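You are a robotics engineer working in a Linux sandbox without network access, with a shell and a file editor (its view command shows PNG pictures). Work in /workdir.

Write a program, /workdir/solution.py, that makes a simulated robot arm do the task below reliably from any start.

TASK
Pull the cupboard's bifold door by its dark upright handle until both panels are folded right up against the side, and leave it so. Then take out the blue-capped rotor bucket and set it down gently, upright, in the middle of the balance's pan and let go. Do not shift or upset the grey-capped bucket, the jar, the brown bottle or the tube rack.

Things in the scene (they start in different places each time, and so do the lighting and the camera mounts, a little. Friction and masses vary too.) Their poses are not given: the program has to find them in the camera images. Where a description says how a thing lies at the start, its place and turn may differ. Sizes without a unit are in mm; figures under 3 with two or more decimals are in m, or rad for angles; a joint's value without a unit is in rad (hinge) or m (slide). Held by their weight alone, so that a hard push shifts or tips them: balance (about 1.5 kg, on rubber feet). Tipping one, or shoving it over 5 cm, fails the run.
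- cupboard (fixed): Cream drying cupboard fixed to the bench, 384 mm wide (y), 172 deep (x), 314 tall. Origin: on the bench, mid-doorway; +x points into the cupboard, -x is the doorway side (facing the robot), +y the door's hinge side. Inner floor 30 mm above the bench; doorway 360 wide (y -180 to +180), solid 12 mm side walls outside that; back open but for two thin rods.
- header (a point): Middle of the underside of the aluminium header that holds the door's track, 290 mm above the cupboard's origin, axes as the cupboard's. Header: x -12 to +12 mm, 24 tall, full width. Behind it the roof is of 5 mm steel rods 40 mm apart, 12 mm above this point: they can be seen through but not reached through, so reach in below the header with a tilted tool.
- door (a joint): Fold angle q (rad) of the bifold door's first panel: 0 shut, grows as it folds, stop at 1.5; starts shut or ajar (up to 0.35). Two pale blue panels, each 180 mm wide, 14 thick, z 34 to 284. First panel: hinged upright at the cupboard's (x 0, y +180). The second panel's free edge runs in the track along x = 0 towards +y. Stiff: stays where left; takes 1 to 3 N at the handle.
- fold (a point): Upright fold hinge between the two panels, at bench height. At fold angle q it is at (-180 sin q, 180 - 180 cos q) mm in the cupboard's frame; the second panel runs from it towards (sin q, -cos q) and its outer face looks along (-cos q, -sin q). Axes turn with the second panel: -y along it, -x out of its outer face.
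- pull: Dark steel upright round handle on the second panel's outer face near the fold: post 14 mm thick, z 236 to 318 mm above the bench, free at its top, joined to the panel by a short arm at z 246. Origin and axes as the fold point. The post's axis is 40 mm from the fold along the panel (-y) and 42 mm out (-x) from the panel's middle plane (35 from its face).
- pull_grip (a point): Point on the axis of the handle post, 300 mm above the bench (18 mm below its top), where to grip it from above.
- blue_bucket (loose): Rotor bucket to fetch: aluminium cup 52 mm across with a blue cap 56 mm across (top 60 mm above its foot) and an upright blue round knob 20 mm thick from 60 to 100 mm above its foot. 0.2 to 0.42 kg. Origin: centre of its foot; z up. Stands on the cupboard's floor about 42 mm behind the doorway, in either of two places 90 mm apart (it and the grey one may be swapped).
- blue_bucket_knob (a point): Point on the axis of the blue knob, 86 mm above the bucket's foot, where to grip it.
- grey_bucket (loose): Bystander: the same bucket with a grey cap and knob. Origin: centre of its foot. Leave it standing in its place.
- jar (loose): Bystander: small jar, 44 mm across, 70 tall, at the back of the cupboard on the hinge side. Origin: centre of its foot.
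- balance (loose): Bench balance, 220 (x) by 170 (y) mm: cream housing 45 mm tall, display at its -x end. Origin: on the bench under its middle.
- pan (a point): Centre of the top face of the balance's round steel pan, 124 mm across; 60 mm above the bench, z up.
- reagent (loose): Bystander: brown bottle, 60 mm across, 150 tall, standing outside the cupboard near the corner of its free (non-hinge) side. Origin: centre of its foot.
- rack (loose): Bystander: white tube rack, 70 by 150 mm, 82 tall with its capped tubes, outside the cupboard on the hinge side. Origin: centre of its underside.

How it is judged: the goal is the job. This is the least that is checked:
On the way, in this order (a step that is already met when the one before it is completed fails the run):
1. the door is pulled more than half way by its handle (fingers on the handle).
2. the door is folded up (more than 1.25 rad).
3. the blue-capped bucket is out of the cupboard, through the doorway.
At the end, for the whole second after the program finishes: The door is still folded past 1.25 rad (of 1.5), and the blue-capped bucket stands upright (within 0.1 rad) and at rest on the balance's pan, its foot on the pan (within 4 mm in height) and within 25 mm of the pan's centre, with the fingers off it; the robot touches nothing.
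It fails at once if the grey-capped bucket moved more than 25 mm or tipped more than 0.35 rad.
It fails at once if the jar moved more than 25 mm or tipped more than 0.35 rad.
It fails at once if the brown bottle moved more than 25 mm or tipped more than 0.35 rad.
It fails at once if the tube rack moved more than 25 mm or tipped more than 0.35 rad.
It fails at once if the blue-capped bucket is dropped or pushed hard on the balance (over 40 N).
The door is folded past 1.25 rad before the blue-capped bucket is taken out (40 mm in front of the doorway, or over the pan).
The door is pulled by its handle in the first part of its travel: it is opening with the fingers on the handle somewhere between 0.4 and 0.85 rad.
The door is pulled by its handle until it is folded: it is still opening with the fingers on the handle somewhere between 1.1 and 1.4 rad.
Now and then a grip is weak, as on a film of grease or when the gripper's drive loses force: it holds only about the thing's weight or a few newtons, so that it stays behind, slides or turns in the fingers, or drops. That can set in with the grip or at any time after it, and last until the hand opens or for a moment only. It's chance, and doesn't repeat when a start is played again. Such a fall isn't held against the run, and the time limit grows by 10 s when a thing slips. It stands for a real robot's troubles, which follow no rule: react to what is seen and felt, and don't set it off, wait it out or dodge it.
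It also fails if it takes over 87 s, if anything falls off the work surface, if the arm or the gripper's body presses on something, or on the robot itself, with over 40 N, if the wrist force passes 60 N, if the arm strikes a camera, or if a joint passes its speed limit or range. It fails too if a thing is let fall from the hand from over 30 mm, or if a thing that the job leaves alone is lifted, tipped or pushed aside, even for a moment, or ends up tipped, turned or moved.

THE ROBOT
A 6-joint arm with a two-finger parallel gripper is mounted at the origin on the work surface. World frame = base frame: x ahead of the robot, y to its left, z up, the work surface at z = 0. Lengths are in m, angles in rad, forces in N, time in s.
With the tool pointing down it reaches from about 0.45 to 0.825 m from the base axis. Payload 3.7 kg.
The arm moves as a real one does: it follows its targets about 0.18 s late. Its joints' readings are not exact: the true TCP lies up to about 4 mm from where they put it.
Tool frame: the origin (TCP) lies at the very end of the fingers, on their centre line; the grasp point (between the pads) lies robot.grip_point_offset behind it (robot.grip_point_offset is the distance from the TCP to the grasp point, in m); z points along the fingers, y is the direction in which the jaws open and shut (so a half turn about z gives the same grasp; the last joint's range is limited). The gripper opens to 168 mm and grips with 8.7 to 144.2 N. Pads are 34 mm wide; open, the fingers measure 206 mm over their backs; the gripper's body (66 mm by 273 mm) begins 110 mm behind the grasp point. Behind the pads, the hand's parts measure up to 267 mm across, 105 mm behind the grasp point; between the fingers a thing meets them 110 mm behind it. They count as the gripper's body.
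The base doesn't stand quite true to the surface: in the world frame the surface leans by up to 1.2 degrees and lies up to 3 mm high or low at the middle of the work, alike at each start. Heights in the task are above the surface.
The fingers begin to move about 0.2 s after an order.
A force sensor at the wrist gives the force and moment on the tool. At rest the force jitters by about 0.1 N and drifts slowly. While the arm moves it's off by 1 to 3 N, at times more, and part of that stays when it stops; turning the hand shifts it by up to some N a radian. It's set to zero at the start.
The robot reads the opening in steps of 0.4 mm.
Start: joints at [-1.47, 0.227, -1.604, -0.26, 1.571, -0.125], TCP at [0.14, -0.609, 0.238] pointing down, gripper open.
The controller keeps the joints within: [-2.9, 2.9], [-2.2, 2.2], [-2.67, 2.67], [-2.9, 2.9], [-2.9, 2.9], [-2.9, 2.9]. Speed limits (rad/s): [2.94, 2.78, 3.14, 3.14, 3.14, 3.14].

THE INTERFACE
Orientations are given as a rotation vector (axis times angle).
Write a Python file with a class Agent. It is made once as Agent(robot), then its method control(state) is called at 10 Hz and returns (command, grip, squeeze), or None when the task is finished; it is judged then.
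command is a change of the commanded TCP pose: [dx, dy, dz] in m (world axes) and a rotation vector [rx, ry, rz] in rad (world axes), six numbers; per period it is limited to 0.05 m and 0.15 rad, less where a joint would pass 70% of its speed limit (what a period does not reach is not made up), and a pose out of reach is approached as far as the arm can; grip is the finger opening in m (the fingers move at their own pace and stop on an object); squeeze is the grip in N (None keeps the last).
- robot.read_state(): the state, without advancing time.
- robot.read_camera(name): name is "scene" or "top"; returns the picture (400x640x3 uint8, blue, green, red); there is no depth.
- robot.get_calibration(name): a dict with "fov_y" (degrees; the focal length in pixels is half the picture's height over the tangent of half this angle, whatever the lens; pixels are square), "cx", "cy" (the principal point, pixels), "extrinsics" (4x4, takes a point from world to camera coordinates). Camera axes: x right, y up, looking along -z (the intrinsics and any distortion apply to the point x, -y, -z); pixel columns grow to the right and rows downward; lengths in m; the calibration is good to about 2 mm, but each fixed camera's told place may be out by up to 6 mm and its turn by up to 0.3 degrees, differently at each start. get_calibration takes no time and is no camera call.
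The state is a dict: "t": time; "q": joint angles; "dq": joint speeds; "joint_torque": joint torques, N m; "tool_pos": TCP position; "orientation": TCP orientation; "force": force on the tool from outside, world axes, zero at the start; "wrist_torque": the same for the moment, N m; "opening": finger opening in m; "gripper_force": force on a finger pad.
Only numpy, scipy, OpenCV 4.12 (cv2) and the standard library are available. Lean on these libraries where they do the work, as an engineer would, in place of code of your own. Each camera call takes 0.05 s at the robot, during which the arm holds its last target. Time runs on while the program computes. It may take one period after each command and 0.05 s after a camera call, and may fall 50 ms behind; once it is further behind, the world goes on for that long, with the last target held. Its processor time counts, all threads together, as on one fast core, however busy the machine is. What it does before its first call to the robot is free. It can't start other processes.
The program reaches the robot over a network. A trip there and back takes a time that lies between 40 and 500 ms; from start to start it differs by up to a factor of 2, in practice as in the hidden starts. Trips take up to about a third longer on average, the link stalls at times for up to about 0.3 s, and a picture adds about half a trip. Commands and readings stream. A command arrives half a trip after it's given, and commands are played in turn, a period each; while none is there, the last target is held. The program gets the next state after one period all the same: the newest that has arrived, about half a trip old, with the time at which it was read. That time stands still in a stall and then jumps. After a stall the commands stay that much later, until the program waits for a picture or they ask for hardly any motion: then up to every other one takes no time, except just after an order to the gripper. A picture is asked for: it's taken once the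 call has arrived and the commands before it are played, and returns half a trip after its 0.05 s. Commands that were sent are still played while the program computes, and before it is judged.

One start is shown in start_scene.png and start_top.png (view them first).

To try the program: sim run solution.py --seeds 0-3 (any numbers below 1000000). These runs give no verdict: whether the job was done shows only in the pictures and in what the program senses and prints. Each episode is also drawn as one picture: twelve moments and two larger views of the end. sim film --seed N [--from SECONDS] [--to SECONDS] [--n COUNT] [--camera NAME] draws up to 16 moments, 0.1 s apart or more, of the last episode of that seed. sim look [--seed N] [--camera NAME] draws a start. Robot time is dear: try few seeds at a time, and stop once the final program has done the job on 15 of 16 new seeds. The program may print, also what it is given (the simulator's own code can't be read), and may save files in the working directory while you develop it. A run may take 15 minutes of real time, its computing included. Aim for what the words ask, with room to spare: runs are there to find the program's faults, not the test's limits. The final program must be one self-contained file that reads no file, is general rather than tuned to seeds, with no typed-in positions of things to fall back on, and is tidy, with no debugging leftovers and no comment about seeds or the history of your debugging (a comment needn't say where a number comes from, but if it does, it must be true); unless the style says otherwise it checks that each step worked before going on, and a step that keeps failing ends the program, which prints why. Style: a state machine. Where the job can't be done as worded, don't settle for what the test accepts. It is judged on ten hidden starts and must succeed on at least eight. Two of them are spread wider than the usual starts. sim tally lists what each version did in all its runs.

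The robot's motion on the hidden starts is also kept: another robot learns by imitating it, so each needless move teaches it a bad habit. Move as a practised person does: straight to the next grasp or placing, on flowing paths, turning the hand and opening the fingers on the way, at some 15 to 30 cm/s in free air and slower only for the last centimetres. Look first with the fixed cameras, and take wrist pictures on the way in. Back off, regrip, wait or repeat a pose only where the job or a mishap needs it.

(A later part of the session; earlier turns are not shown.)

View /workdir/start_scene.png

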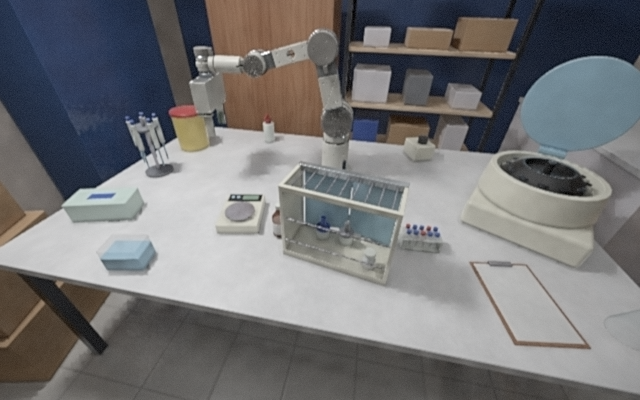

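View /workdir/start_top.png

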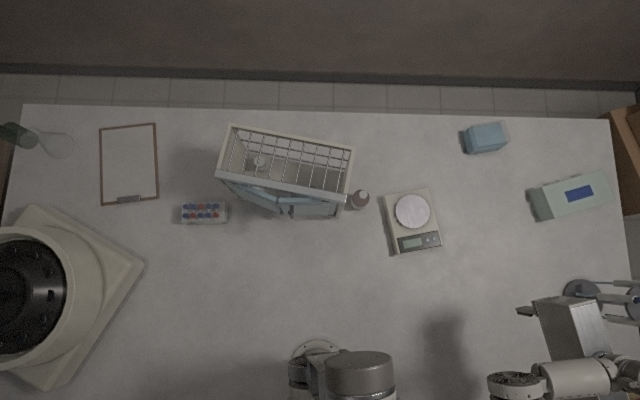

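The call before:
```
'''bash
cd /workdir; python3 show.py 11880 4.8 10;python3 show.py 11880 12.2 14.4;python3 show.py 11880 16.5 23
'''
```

```text
 4.88 cmd  -71.6  -51.2 362.3   -3   0 | meas -131.5 -112.1 372.7  -12   0 | F   1.2   1.6   0.6 | M  0.01 -0.01 -0.04 | g 46/15 op 46.0 gf  0.0 | sh  0.0  0.0 cpu 0.00
 4.98 cmd  -62.5  -45.2 353.9   -2   0 | meas -114.6  -93.8 373.2   -9   0 | F   0.0   1.3   2.2 | M  0.03  0.02 -0.03 | g 46/15 op 46.0 gf  0.0 | sh  0.0  0.0 cpu 0.00
 5.08 cmd  -56.1  -43.1 342.0   -1   0 | meas -101.0  -78.8 371.8   -7   0 | F   0.3   3.1   0.2 | M  0.05 -0.01 -0.03 | g 46/15 op 46.0 gf  0.0 | sh  0.0  0.0 cpu 0.00
 5.17 cmd  -53.4  -42.7 328.9   -0   0 | meas  -87.4  -64.8 368.8   -5   0 | F   0.8   1.8   0.7 | M  0.07  0.02 -0.04 | g 46/15 op 46.0 gf  0.0 | sh  0.0  0.0 cpu 0.00
 5.28 cmd  -52.7  -42.6 318.5   -0   0 | meas  -75.8  -54.0 363.4   -3   0 | F   1.8   2.2   0.0 | M  0.08  0.04 -0.04 | g 46/15 op 46.0 gf  0.0 | sh  0.0  0.0 cpu 0.00
 5.37 cmd  -52.5  -42.6 311.0   -0   0 | meas  -66.9  -47.5 356.1   -2   0 | F   1.0   3.0   0.8 | M  0.09  0.03 -0.05 | g 46/15 op 46.0 gf  0.0 | sh  0.0  0.0 cpu 0.00
 5.48 cmd  -52.5  -42.6 307.1   -0   0 | meas  -58.3  -44.3 344.0   -1   0 | F   1.8   3.0   0.7 | M  0.02  0.09 -0.04 | g 46/15 op 46.0 gf  0.0 | sh  0.0  0.0 cpu 0.00
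 5.58 cmd  -52.5  -42.6 305.0    0   0 | meas  -55.3  -43.5 332.8   -0   0 | F   2.4   2.3  -0.4 | M  0.00  0.06 -0.04 | g 46/15 op 46.0 gf  0.0 | sh  0.0  0.0 cpu 0.00
 5.68 cmd  -52.5  -42.6 305.0    0   0 | meas  -53.9  -43.2 321.8   -0   0 | F   1.3   2.6  -1.1 | M -0.02 -0.00 -0.05 | g  0/14 op 46.0 gf  0.0 | sh  0.0  0.0 cpu 0.00
 5.78 cmd  -52.5  -42.6 305.0    0   0 | meas  -53.3  -43.1 315.2   -0   0 | F   0.9   2.7  -0.7 | M -0.02 -0.03 -0.05 | g  0/14 op 46.0 gf  0.0 | sh  0.0  0.0 cpu 0.00
 5.88 cmd  -52.5  -42.6 305.0    0   0 | meas  -52.9  -43.1 310.3   -0   0 | F   0.7   2.6  -0.6 | M -0.02 -0.02 -0.05 | g  0/14 op 46.0 gf  0.0 | sh  0.0  0.0 cpu 0.00
 5.97 cmd  -52.5  -42.6 305.0    0   0 | meas  -52.7  -43.1 307.9   -0   0 | F  -0.1   2.4  -0.4 | M -0.03 -0.02 -0.04 | g  0/14 op 46.0 gf  0.0 | sh  0.0  0.0 cpu 0.00
 6.08 cmd  -52.5  -42.6 305.0    0   0 | meas  -52.5  -43.0 307.0   -0   0 | F   1.0   2.1   0.3 | M -0.03 -0.02 -0.04 | g  0/14 op 42.6 gf  0.0 | sh  0.0  0.0 cpu 0.00
 6.18 cmd  -52.5  -42.6 305.0    0   0 | meas  -52.4  -43.0 306.6   -0   0 | F   0.7   2.3   0.1 | M -0.02 -0.01 -0.04 | g  0/14 op 27.7 gf  0.0 | sh  0.0  0.0 cpu 0.00
 6.28 cmd  -52.5  -42.6 305.0    0   0 | meas  -52.6  -47.3 306.6   -0   0 | F   5.7 -23.8  -3.5 | M -6.88  1.36 -0.16 | g  0/14 op 13.8 gf 12.7 | sh  0.0  0.0 cpu 0.00
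 6.37 cmd  -52.5  -42.6 305.0    0   0 | meas  -52.6  -47.5 306.5   -0   0 | F   1.1 -13.0   1.1 | M -4.01  0.13 -0.13 | g  0/14 op 13.8 gf 13.9 | sh  0.0  0.0 cpu 0.00
 6.47 cmd  -52.5  -42.6 305.0    0   0 | meas  -52.6  -47.5 306.5   -0   0 | F   1.3 -12.7   1.1 | M -3.98  0.12 -0.12 | g  0/14 op 13.8 gf 14.0 | sh  0.0  0.0 cpu 0.00
 6.58 cmd  -52.5  -42.6 305.0    0   0 | meas  -52.6  -47.5 306.5   -0   0 | F   1.0 -12.6   1.1 | M -3.99  0.13 -0.12 | g  0/14 op 13.8 gf 14.0 | sh  0.0  0.0 cpu 0.00
 6.67 cmd  -52.5  -42.6 305.0    0   0 | meas  -52.6  -47.5 306.5   -0   0 | F   1.2 -12.8   0.8 | M -3.99  0.13 -0.13 | g  0/14 op 13.8 gf 14.0 | sh  0.0  0.0 cpu 0.00
 6.78 cmd  -52.5  -42.6 305.0    0   0 | meas  -52.6  -47.5 306.5   -0   0 | F   1.2 -12.8   0.9 | M -3.99  0.14 -0.13 | g  0/14 op 13.8 gf 14.0 | sh  0.0  0.0 cpu 0.00
 6.88 cmd  -55.4  -43.0 305.0    0   0 | meas  -52.6  -47.5 306.5   -0   0 | F   1.2 -12.5   1.0 | M -3.98  0.12 -0.13 | g  0/14 op 13.8 gf 14.0 | sh  0.0  0.0 cpu 0.00
 6.97 cmd  -62.9  -43.8 305.0    0   0 | meas  -52.6  -47.5 306.5   -0   0 | F   1.0 -12.7   0.9 | M -3.98  0.14 -0.12 | g  0/14 op 13.8 gf 14.0 | sh  0.0  0.0 cpu 0.00
 7.07 cmd  -75.8  -43.5 305.0    0   0 | meas  -52.6  -47.5 306.5   -0   0 | F   1.2 -12.6   0.9 | M -3.98  0.13 -0.12 | g  0/14 op 13.8 gf 14.0 | sh  0.0  0.0 cpu 0.00
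 7.17 cmd  -90.0  -40.2 305.0    0   0 | meas  -52.7  -47.5 306.5   -0   0 | F   5.1 -12.2   4.6 | M -3.94  1.11 -0.14 | g  0/14 op 13.8 gf 14.0 | sh  0.0  0.0 cpu 0.00
 7.28 cmd -103.1  -33.8 305.0    0   0 | meas  -55.7  -47.9 306.4   -0   0 | F   6.3 -12.9   9.0 | M -3.88  1.24 -0.21 | g  0/14 op 13.8 gf 13.9 | sh  0.0  0.0 cpu 0.00
 7.38 cmd -114.4  -24.6 305.0    0   0 | meas  -62.3  -48.2 306.4   -0   0 | F   5.3 -12.2  10.9 | M -3.78  1.06 -0.20 | g  0/14 op 13.8 gf 13.9 | sh  0.0  0.0 cpu 0.00
 7.48 cmd -123.7  -13.3 305.0    0   0 | meas  -74.7  -47.0 306.5   -0   0 | F   4.0  -9.2   8.5 | M -2.98  0.58 -0.21 | g  0/14 op 13.8 gf 13.9 | sh  0.0  0.0 cpu 0.00
 7.58 cmd -131.1   -0.7 305.0    0   0 | meas  -86.8  -43.2 306.6   -0   0 | F   3.3  -4.1   3.8 | M -1.49  0.71 -0.21 | g  0/14 op 13.8 gf 14.0 | sh  0.0  0.0 cpu 0.00
 7.67 cmd -136.7   12.8 305.0    0   0 | meas  -98.6  -36.6 306.6   -0   0 | F   4.3  -2.0   0.8 | M -0.56  1.05 -0.22 | g  0/14 op 13.8 gf 14.0 | sh  0.0  0.0 cpu 0.00
 7.78 cmd -140.8   26.9 305.0    0   0 | meas -111.8  -25.6 306.7    0   0 | F   6.6   1.2  -1.0 | M  0.14  1.73 -0.17 | g  0/14 op 13.8 gf 14.0 | sh  0.0  0.0 cpu 0.00
 7.88 cmd -143.6   41.2 305.0    0   0 | meas -120.4  -15.2 306.7    0   0 | F   9.8   4.2  -4.3 | M  0.46  2.43 -0.14 | g  0/14 op 13.8 gf 14.0 | sh  0.0  0.0 cpu 0.00
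 7.97 cmd -145.3   55.7 305.0    0   0 | meas -127.8   -2.8 306.8    0   0 | F  12.8   4.6  -5.1 | M  0.52  3.13 -0.12 | g  0/14 op 13.8 gf 14.0 | sh  0.0  0.0 cpu 0.00
 8.07 cmd -146.1   70.3 305.0    0   0 | meas -133.6   10.4 306.8    0   0 | F  10.9   4.0  -5.2 | M  0.14  2.96 -0.16 | g  0/14 op 13.8 gf 14.0 | sh  0.0  0.0 cpu 0.00
 8.18 cmd -146.0   84.9 305.0    0   0 | meas -138.0   24.1 306.8    0   0 | F  11.8   1.8  -4.9 | M -0.07  3.00 -0.15 | g  0/14 op 13.8 gf 14.0 | sh  0.0  0.0 cpu 0.00
 8.28 cmd -145.4   97.6 305.0    0   0 | meas -141.1   38.0 306.8    0   0 | F   9.8   1.0  -2.7 | M -0.34  2.55 -0.17 | g  0/14 op 13.8 gf 14.0 | sh  0.0  0.0 cpu 0.00
 8.38 cmd -144.5  107.5 305.0    0   0 | meas -143.4   52.3 306.8    0   0 | F  20.2   1.9  -4.9 | M -0.12  5.25 -0.10 | g  0/14 op 13.8 gf 14.0 | sh  0.0  0.0 cpu 0.00
 8.47 cmd -143.7  114.6 305.0    0   0 | meas -144.5   66.4 306.8    0   0 | F  17.7   0.6  -4.5 | M -0.49  4.36 -0.13 | g  0/14 op 13.8 gf 14.0 | sh  0.0  0.0 cpu 0.00
 8.57 cmd -143.3  117.7 305.0    0   0 | meas -144.8   80.4 306.8    0   0 | F  13.2   0.2  -0.6 | M -0.59  3.08 -0.16 | g  0/14 op 13.8 gf 14.0 | sh  0.0  0.0 cpu 0.00
 8.68 cmd -142.9  120.4 305.0    0   0 | meas -144.5   93.1 306.7    0   0 | F   9.9  -0.1   1.4 | M -0.61  2.53 -0.17 | g  0/14 op 13.8 gf 14.0 | sh  0.0  0.0 cpu 0.00
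 8.78 cmd -142.9  120.4 305.0    0   0 | meas -143.8  103.5 306.7    0   0 | F   9.5   0.1   3.8 | M -0.60  2.23 -0.19 | g  0/14 op 13.8 gf 14.0 | sh  0.0  0.0 cpu 0.00
 8.87 cmd -142.9  120.4 305.0    0   0 | meas -143.2  110.4 306.7    0   0 | F   8.1   0.0   5.5 | M -0.58  2.08 -0.18 | g  0/14 op 13.8 gf 14.0 | sh  0.0  0.0 cpu 0.00
 8.98 cmd -142.9  120.4 305.0    0   0 | meas -142.6  115.6 306.7    0   0 | F   8.1  -0.1   4.7 | M -0.65  1.92 -0.17 | g  0/14 op 13.8 gf 14.0 | sh  0.0  0.0 cpu 0.00
 9.07 cmd -142.9  120.4 305.0    0   0 | meas -142.4  117.7 306.7    0   0 | F   8.4  -0.1   5.3 | M -0.63  1.94 -0.19 | g  0/14 op 13.8 gf 14.0 | sh  0.0  0.0 cpu 0.00
 9.18 cmd -142.9  120.4 305.0    0   0 | meas -142.2  118.1 306.7    0   0 | F   0.8  -4.9   8.2 | M -1.76 -0.13 -0.14 | g 46/14 op 13.8 gf 14.0 | sh  0.0  0.0 cpu 0.00
 9.28 cmd -142.9  120.4 305.0    0   0 | meas -142.2  118.2 306.7    0   0 | F   0.2  -4.9   7.2 | M -1.81 -0.24 -0.14 | g 46/14 op 13.8 gf 14.0 | sh  0.0  0.0 cpu 0.00
 9.38 cmd -142.9  120.4 305.0    0   0 | meas -142.2  118.2 306.7    0   0 | F  -0.7  -5.2   7.5 | M -1.87 -0.40 -0.15 | g 46/14 op 13.8 gf 14.0 | sh  0.0  0.0 cpu 0.00
 9.48 cmd -142.9  120.4 305.0    0   0 | meas -142.2  118.2 306.7    0   0 | F  -0.7  -5.1   7.7 | M -1.90 -0.50 -0.14 | g 46/14 op 13.8 gf 14.0 | sh  0.0  0.0 cpu 0.00
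 9.57 cmd -142.9  120.4 307.7    0   0 | meas -142.5  118.9 306.4    0   0 | F   1.2   2.5   1.2 | M -0.02 -0.02 -0.04 | g 46/14 op 17.2 gf  0.0 | sh  0.0  0.0 cpu 0.00
 9.68 cmd -142.9  120.3 315.8    0   0 | meas -143.0  119.8 305.8    0   0 | F   1.1   2.2   0.2 | M -0.01 -0.03 -0.04 | g 46/14 op 31.8 gf  0.0 | sh  0.0  0.0 cpu 0.00
 9.78 cmd -142.9  120.5 329.1    0   0 | meas -143.1  119.9 305.6    0   0 | F   0.8   2.4   0.6 | M -0.03 -0.02 -0.03 | g 46/14 op 43.4 gf  0.0 | sh  0.0  0.0 cpu 0.00
 9.88 cmd -142.7  119.2 342.5    1   1 | meas -143.4  119.9 305.9    0   0 | F   0.7   2.2  -0.2 | M -0.03 -0.04 -0.04 | g 46/14 op 45.6 gf  0.0 | sh  0.0  0.0 cpu 0.00
 9.97 cmd -142.0  113.6 352.0    1   1 | meas -143.5  119.9 308.6    0  -0 | F   0.7   2.3  -1.8 | M -0.01 -0.02 -0.03 | g 46/14 op 46.0 gf  0.0 | sh  0.0  0.0 cpu 0.00
12.28 cmd   35.8   17.6 119.7   23  49 | meas    7.4    0.9 135.8   22  45 | F  -0.5   2.2  -0.3 | M -0.00 -2.00 -0.07 | g 46/14 op 46.0 gf  0.0 | sh  0.0  0.0 cpu 0.00
12.38 cmd   37.0   18.1 119.0   23  49 | meas   16.4    5.5 130.5   23  46 | F  -0.8   1.8  -0.1 | M  0.00 -2.03 -0.07 | g 46/14 op 46.0 gf  0.0 | sh  0.0  0.0 cpu 0.00
12.48 cmd   37.0   18.1 119.0   23  49 | meas   25.1    9.9 125.7   23  47 | F  -1.1   2.9   0.6 | M -0.01 -2.05 -0.07 | g  0/40 op 46.0 gf  0.0 | sh  0.0  0.0 cpu 0.00
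12.58 cmd   37.0   18.1 119.0   23  49 | meas   30.9   12.8 122.7   23  48 | F   0.1   2.9   0.2 | M -0.02 -2.07 -0.07 | g  0/40 op 46.0 gf  0.0 | sh  0.0  0.0 cpu 0.00
12.68 cmd   37.0   18.1 119.0   23  49 | meas   34.5   15.0 121.2   23  48 | F  -0.7   2.4   1.0 | M -0.00 -2.07 -0.06 | g  0/40 op 46.0 gf  0.0 | sh  0.0  0.0 cpu 0.00
12.78 cmd   37.0   18.1 119.0   23  49 | meas   36.1   16.3 120.8   23  49 | F  -1.0   2.3   0.7 | M  0.01 -2.08 -0.07 | g  0/40 op 46.0 gf  0.0 | sh  0.0  0.0 cpu 0.00
12.88 cmd   37.0   18.1 119.0   23  49 | meas   36.8   16.9 121.0   23  49 | F  -0.5   2.3   0.5 | M -0.01 -2.07 -0.06 | g  0/40 op 42.6 gf  0.0 | sh  0.0  0.0 cpu 0.00
12.98 cmd   37.0   18.1 119.0   23  49 | meas   37.1   17.1 121.3   23  49 | F  -0.2   1.3   1.3 | M -0.20 -2.02 -0.07 | g  0/40 op 27.7 gf  0.3 | sh  0.0  0.0 cpu 0.00
13.07 cmd   37.0   18.1 119.0   23  49 | meas   37.2   17.3 121.1   23  49 | F  -1.0   1.4   3.0 | M -0.20 -1.79 -0.06 | g  0/40 op 19.4 gf 40.0 | sh  0.0  0.0 cpu 0.00
13.18 cmd   37.0   18.1 119.0   23  49 | meas   37.3   17.4 121.1   23  49 | F  -1.6   1.1   5.6 | M -0.17 -1.35 -0.06 | g  0/40 op 19.4 gf 40.0 | sh  0.0  0.0 cpu 0.00
13.28 cmd   37.0   18.1 119.0   23  49 | meas   37.3   17.5 121.1   23  49 | F  -1.7   0.9   6.7 | M -0.22 -1.12 -0.07 | g  0/40 op 19.4 gf 40.0 | sh  0.0  0.0 cpu 0.00
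13.38 cmd   37.0   18.1 119.0   23  49 | meas   37.3   17.5 121.1   23  49 | F  -1.5   1.1   6.8 | M -0.22 -1.14 -0.04 | g  0/40 op 19.4 gf 40.0 | sh  0.0  0.0 cpu 0.00
13.47 cmd   36.9   18.0 121.7   23  49 | meas   37.3   17.5 121.1   23  49 | F  -1.7   0.9   6.8 | M -0.23 -1.14 -0.06 | g  0/40 op 19.4 gf 40.0 | sh  0.0  0.0 cpu 0.00
13.57 cmd   34.6   16.6 128.5   23  49 | meas   37.3   17.5 121.1   23  49 | F  -1.6   1.0   6.8 | M -0.23 -1.14 -0.07 | g  0/40 op 19.4 gf 40.0 | sh  0.0  0.0 cpu 0.00
13.68 cmd   27.3   12.1 135.5   22  50 | meas   37.3   17.5 121.1   23  49 | F  -1.4   0.9   6.6 | M -0.23 -1.14 -0.04 | g  0/40 op 19.4 gf 40.0 | sh  0.0  0.0 cpu 0.00
13.78 cmd   15.2    4.8 144.3   21  50 | meas   37.3   17.5 121.1   23  49 | F  -0.3   1.6   1.2 | M -0.16 -2.01 -0.06 | g  0/40 op 19.4 gf 40.0 | sh  0.0  0.0 cpu 0.00
13.88 cmd    0.1   -5.0 150.2   20  51 | meas   36.0   17.6 122.0   23  49 | F   0.3   2.5  -3.1 | M  0.04 -2.72 -0.06 | g  0/40 op 19.4 gf 40.0 | sh  0.0  0.0 cpu 0.00
13.97 cmd  -16.2  -18.5 152.6   19  51 | meas   33.4   16.8 127.4   23  49 | F   0.3   3.8  -2.7 | M  0.04 -2.66 -0.08 | g  0/40 op 19.4 gf 40.0 | sh  0.0  0.0 cpu 0.00
14.07 cmd  -30.2  -34.7 153.5   19  50 | meas   26.3   12.2 135.9   22  50 | F   0.7   2.8  -2.4 | M  0.02 -2.65 -0.07 | g  0/40 op 19.4 gf 40.0 | sh  0.0  0.0 cpu 0.00
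14.18 cmd  -42.3  -52.5 153.8   18  50 | meas   15.3    5.0 142.6   21  50 | F   1.2   2.8  -0.8 | M  0.03 -2.72 -0.07 | g  0/40 op 19.4 gf 40.0 | sh  0.0  0.0 cpu 0.00
14.28 cmd  -53.4  -71.1 153.7   18  50 | meas    0.4   -5.4 149.4   20  51 | F  -1.4   3.0  -1.0 | M  0.10 -2.67 -0.06 | g  0/40 op 19.4 gf 40.0 | sh  0.0  0.0 cpu 0.00
14.38 cmd  -63.9  -89.9 153.4   18  50 | meas  -13.1  -17.0 152.4   20  51 | F  -1.7   3.0  -0.9 | M  0.12 -2.75 -0.05 | g  0/40 op 19.4 gf 40.0 | sh  0.0  0.0 cpu 0.00
16.58 cmd -266.3 -518.1 168.7   17  49 | meas -225.4 -429.7 156.9   17  49 | F  -1.2   2.3  -3.1 | M  0.00 -2.72 -0.07 | g  0/40 op 19.4 gf 40.0 | sh  0.0  0.0 cpu 0.00
16.68 cmd -274.3 -535.4 172.5   17  49 | meas -233.6 -447.5 158.6   17  49 | F  -0.8   2.1  -2.1 | M -0.01 -2.72 -0.06 | g  0/40 op 19.4 gf 40.0 | sh  0.0  0.0 cpu 0.00
16.77 cmd -281.7 -551.4 176.3   17  49 | meas -242.4 -467.0 161.4   17  49 | F  -0.3   2.2  -2.6 | M  0.01 -2.70 -0.07 | g  0/40 op 19.4 gf 40.0 | sh  0.0  0.0 cpu 0.00
16.88 cmd -288.4 -566.1 180.0   17  49 | meas -251.3 -486.6 164.6   17  49 | F  -1.1   2.4  -3.0 | M -0.01 -2.71 -0.06 | g  0/40 op 19.4 gf 40.0 | sh  0.0  0.0 cpu 0.00
16.97 cmd -294.6 -579.5 183.1   17  49 | meas -259.4 -504.0 167.5   17  49 | F  -1.4   0.9  -0.5 | M -0.03 -2.74 -0.06 | g  0/40 op 19.4 gf 40.0 | sh  0.0  0.0 cpu 0.00
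17.07 cmd -300.3 -591.7 185.5   17  49 | meas -267.9 -522.1 170.9   17  49 | F  -1.9   2.5  -3.1 | M -0.04 -2.74 -0.07 | g  0/40 op 19.4 gf 40.0 | sh  0.0  0.0 cpu 0.00
17.18 cmd -305.3 -602.6 187.0   17  49 | meas -276.4 -540.3 174.9   17  49 | F   0.2   2.6  -3.2 | M -0.05 -2.73 -0.07 | g  0/40 op 19.4 gf 40.0 | sh  0.0  0.0 cpu 0.00
17.27 cmd -309.8 -612.4 187.4   17  49 | meas -283.6 -555.8 178.6   17  49 | F  -1.1   1.2  -2.8 | M -0.05 -2.72 -0.07 | g  0/40 op 19.4 gf 40.0 | sh  0.0  0.0 cpu 0.00
17.38 cmd -313.6 -620.6 185.5   17  49 | meas -290.7 -571.2 182.3   17  49 | F  -1.4   1.5  -4.0 | M -0.05 -2.71 -0.07 | g  0/40 op 19.4 gf 40.0 | sh  0.0  0.0 cpu 0.00
17.47 cmd -316.1 -625.9 179.7   17  49 | meas -295.7 -582.0 184.7   17  49 | F   0.0   1.8  -2.2 | M -0.05 -2.70 -0.07 | g  0/40 op 19.4 gf 40.0 | sh  0.0  0.0 cpu 0.00
17.57 cmd -316.9 -627.8 172.1   17  49 | meas -301.7 -594.9 187.0   17  49 | F  -0.9   2.3  -2.5 | M -0.04 -2.71 -0.07 | g  0/40 op 19.4 gf 40.0 | sh  0.0  0.0 cpu 0.00
17.68 cmd -317.2 -628.3 165.6   17  49 | meas -306.6 -605.4 188.1   17  49 | F  -1.0   2.0  -2.1 | M -0.05 -2.69 -0.08 | g  0/40 op 19.4 gf 40.0 | sh  0.0  0.0 cpu 0.00
17.77 cmd -317.2 -628.5 160.6   17  49 | meas -310.8 -614.7 187.5   17  49 | F  -1.5   1.8  -1.5 | M -0.07 -2.65 -0.08 | g  0/40 op 19.4 gf 40.0 | sh  0.0  0.0 cpu 0.00
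17.88 cmd -317.3 -628.5 156.9   17  49 | meas -314.0 -621.8 184.1   17  49 | F  -0.5   1.3  -1.0 | M -0.12 -2.66 -0.07 | g  0/40 op 19.4 gf 40.0 | sh  0.0  0.0 cpu 0.00
17.98 cmd -317.3 -628.5 155.4   17  49 | meas -316.0 -625.3 177.0   17  49 | F  -1.2   1.9  -2.3 | M -0.06 -2.77 -0.07 | g  0/40 op 19.4 gf 40.0 | sh  0.0  0.0 cpu 0.00
18.08 cmd -317.3 -628.5 154.0   17  49 | meas -316.8 -627.0 169.4   17  49 | F  -0.4   2.4  -3.3 | M -0.00 -2.80 -0.06 | g  0/40 op 19.4 gf 40.0 | sh  0.0  0.0 cpu 0.00
18.18 cmd -317.3 -628.5 154.0   17  49 | meas -316.9 -628.4 165.1   17  49 | F  -0.5   1.7  -2.1 | M -0.07 -2.71 -0.07 | g  0/12 op 19.4 gf 40.0 | sh  0.0  0.0 cpu 0.00
18.27 cmd -317.3 -628.5 154.0   17  49 | meas -317.0 -628.8 161.0   17  49 | F  -0.1   2.5  -2.5 | M -0.03 -2.74 -0.08 | g  0/12 op 19.4 gf 40.0 | sh  0.0  0.0 cpu 0.00
18.38 cmd -317.3 -628.5 154.0   17  49 | meas -317.1 -628.8 158.1   17  49 | F  -0.6   2.2  -2.3 | M  0.00 -2.74 -0.07 | g  0/12 op 19.4 gf 40.0 | sh  0.0  0.0 cpu 0.00
18.48 cmd -317.3 -628.5 154.0   17  49 | meas -317.2 -628.9 156.3   17  49 | F  -1.1   2.2  -2.4 | M -0.02 -2.71 -0.07 | g  0/12 op 19.8 gf 12.0 | sh  0.0  0.0 cpu 0.00
18.57 cmd -317.3 -628.5 153.5   17  49 | meas -317.2 -629.0 155.6   17  49 | F  -0.8   2.3  -2.7 | M -0.01 -2.72 -0.06 | g  0/12 op 19.8 gf 12.0 | sh  0.0  0.0 cpu 0.00
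18.68 cmd -317.3 -628.5 153.0   17  49 | meas -317.3 -629.1 155.4   17  49 | F  -0.6   2.1  -2.6 | M -0.02 -2.71 -0.06 | g  0/12 op 19.8 gf 12.0 | sh  0.0  0.0 cpu 0.00
18.78 cmd -317.3 -628.5 152.5   17  49 | meas -317.3 -629.1 155.3   17  49 | F  -0.8   2.2  -2.4 | M -0.02 -2.70 -0.07 | g  0/12 op 19.8 gf 12.0 | sh  0.0  0.0 cpu 0.00
18.88 cmd -317.3 -628.5 152.0   17  49 | meas -317.3 -629.1 155.2   17  49 | F  -0.7   2.0  -2.3 | M -0.02 -2.70 -0.07 | g  0/12 op 19.8 gf 12.0 | sh  0.0  0.0 cpu 0.00
18.98 cmd -317.3 -628.5 151.5   17  49 | meas -317.3 -629.1 154.8   17  49 | F  -0.6   2.0  -2.2 | M -0.01 -2.68 -0.05 | g  0/12 op 19.8 gf 12.0 | sh  0.0  0.0 cpu 0.00
19.07 cmd -317.3 -628.5 151.0   17  49 | meas -317.3 -629.0 154.3   17  49 | F  -0.8   1.6  -2.5 | M -0.01 -2.70 -0.06 | g  0/12 op 19.8 gf 12.0 | sh  0.0  0.0 cpu 0.00
19.18 cmd -317.3 -628.5 150.5   17  49 | meas -317.3 -629.0 153.7   17  49 | F  -1.6   2.1   0.1 | M  0.08 -2.26 -0.05 | g  0/12 op 19.8 gf 12.0 | sh  0.0  0.0 cpu 0.00
19.27 cmd -317.3 -628.5 150.5   17  49 | meas -317.3 -629.3 153.6   17  49 | F  -2.0   3.4   3.1 | M  0.65 -1.78  0.05 | g  0/12 op 19.8 gf 12.0 | sh  0.0  0.0 cpu 0.00
19.38 cmd -317.3 -628.5 150.5   17  49 | meas -317.0 -629.5 153.6   17  49 | F  -3.3   5.1   7.6 | M  1.23 -1.07  0.13 | g  0/12 op 19.8 gf 12.1 | sh  0.0  0.0 cpu 0.00
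19.48 cmd -317.3 -628.5 150.5   17  49 | meas -316.8 -629.7 153.6   17  49 | F  -4.6   6.0  10.7 | M  1.72 -0.53  0.19 | g  0/12 op 19.8 gf 12.1 | sh  0.0  0.0 cpu 0.00
19.57 cmd -317.3 -628.5 150.5   17  49 | meas -316.7 -629.9 153.6   17  49 | F  -4.8   6.7  12.6 | M  1.84 -0.22  0.19 | g  0/12 op 19.8 gf 12.1 | sh  0.0  0.0 cpu 0.00
19.68 cmd -317.3 -628.5 150.5   17  49 | meas -316.5 -630.0 153.6   17  49 | F  -5.7   7.3  13.7 | M  2.03 -0.02  0.22 | g 46/12 op 19.8 gf 12.2 | sh  0.0  0.0 cpu 0.00
19.77 cmd -317.3 -628.5 150.5   17  49 | meas -316.5 -630.0 153.5   17  49 | F  -5.3   6.8  13.0 | M  1.89 -0.10  0.19 | g 46/12 op 19.8 gf 12.2 | sh  0.0  0.0 cpu 0.00
19.87 cmd -317.3 -628.5 150.5   17  49 | meas -316.5 -630.0 153.6   17  49 | F  -5.1   6.9  13.0 | M  1.89 -0.11  0.19 | g 46/12 op 19.8 gf 12.2 | sh  0.0  0.0 cpu 0.00
19.97 cmd -317.3 -628.5 150.5   17  49 | meas -316.5 -630.0 153.5   17  49 | F  -5.1   7.1  13.1 | M  1.91 -0.12  0.19 | g 46/12 op 19.8 gf 12.2 | sh  0.0  0.0 cpu 0.00
20.07 cmd -317.3 -628.5 150.5   17  49 | meas -316.5 -630.0 153.6   17  49 | F  -5.3   6.8  13.1 | M  1.90 -0.11  0.18 | g 46/12 op 19.8 gf 12.2 | sh  0.0  0.0 cpu 0.00
20.18 cmd -317.3 -628.5 152.2   17  48 | meas -317.1 -629.5 152.3   17  49 | F  -0.9   2.6   1.2 | M  0.00 -2.09 -0.07 | g 46/12 op 29.5 gf  0.0 | sh  0.0  0.0 cpu 0.00
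20.28 cmd -317.3 -628.5 157.3   17  47 | meas -317.2 -629.2 151.6   17  49 | F  -0.9   2.3   0.4 | M -0.01 -2.10 -0.07 | g 46/12 op 43.0 gf  0.0 | sh  0.0  0.0 cpu 0.00
20.38 cmd -317.3 -628.5 165.8   17  44 | meas -317.3 -629.2 151.5   17  49 | F  -0.8   2.1   0.6 | M -0.01 -2.08 -0.06 | g 46/12 op 45.6 gf  0.0 | sh  0.0  0.0 cpu 0.00
20.47 cmd -317.3 -628.5 177.1   17  41 | meas -317.4 -629.1 151.3   17  49 | F  -0.5   1.9   0.4 | M -0.02 -2.05 -0.06 | g 46/12 op 46.0 gf  0.0 | sh  0.0  0.0 cpu 0.00
20.57 cmd -317.3 -628.5 187.3   17  38 | meas -318.2 -628.9 151.0   17  48 | F  -1.2   1.5  -0.3 | M -0.03 -2.17 -0.06 | g 46/12 op 46.0 gf  0.0 | sh  0.0  0.0 cpu 0.00
20.68 cmd -317.3 -628.5 195.7   17  36 | meas -318.6 -628.5 154.0   17  47 | F  -1.9   1.7   0.0 | M -0.04 -2.16 -0.07 | g 46/12 op 46.0 gf  0.0 | sh  0.0  0.0 cpu 0.00
20.77 cmd -317.3 -628.5 202.1   17  34 | meas -318.4 -628.0 159.9   17  46 | F  -0.8   2.6  -0.7 | M -0.01 -2.10 -0.06 | g 46/12 op 46.0 gf  0.0 | sh  0.0  0.0 cpu 0.00
20.88 cmd -317.3 -628.5 206.8   17  33 | meas -317.9 -628.1 169.7   17  43 | F  -2.4   0.8  -0.4 | M  0.00 -1.95 -0.06 | g 46/12 op 46.0 gf  0.0 | sh  0.0  0.0 cpu 0.00
20.98 cmd -317.3 -628.5 209.3   17  32 | meas -317.2 -628.6 181.2   17  40 | F  -0.3   2.2   1.3 | M -0.03 -1.73 -0.05 | g 46/12 op 46.0 gf  0.0 | sh  0.0  0.0 cpu 0.00
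21.07 cmd -317.3 -628.5 210.5   17  31 | meas -316.7 -628.7 190.4   17  38 | F  -0.4   1.9   1.6 | M -0.01 -1.62 -0.06 | g 46/12 op 46.0 gf  0.0 | sh  0.0  0.0 cpu 0.00
21.18 cmd -317.3 -628.5 210.5   17  31 | meas -316.5 -628.7 199.1   17  35 | F   0.1   2.4   0.1 | M -0.01 -1.54 -0.05 | g 46/12 op 46.0 gf  0.0 | sh  0.0  0.0 cpu 0.00
21.28 cmd -317.3 -628.5 210.5   17  31 | meas -316.4 -628.7 205.3   17  34 | F   0.6   2.7   0.6 | M -0.00 -1.47 -0.06 | g 46/12 op 46.0 gf  0.0 | sh  0.0  0.0 cpu 0.00
21.38 cmd -317.3 -628.5 210.5   17  31 | meas -316.7 -628.8 208.6   17  33 | F  -0.0   2.0   1.1 | M -0.01 -1.42 -0.05 | g 46/12 op 46.0 gf  0.0 | sh  0.0  0.0 cpu 0.00
21.48 cmd -317.3 -628.5 210.5   17  31 | meas -317.1 -628.8 210.0   17  32 | F  -0.1   2.7   0.6 | M -0.02 -1.41 -0.05 | g 46/12 op 46.0 gf  0.0 | sh  0.0  0.0 cpu 0.00
```

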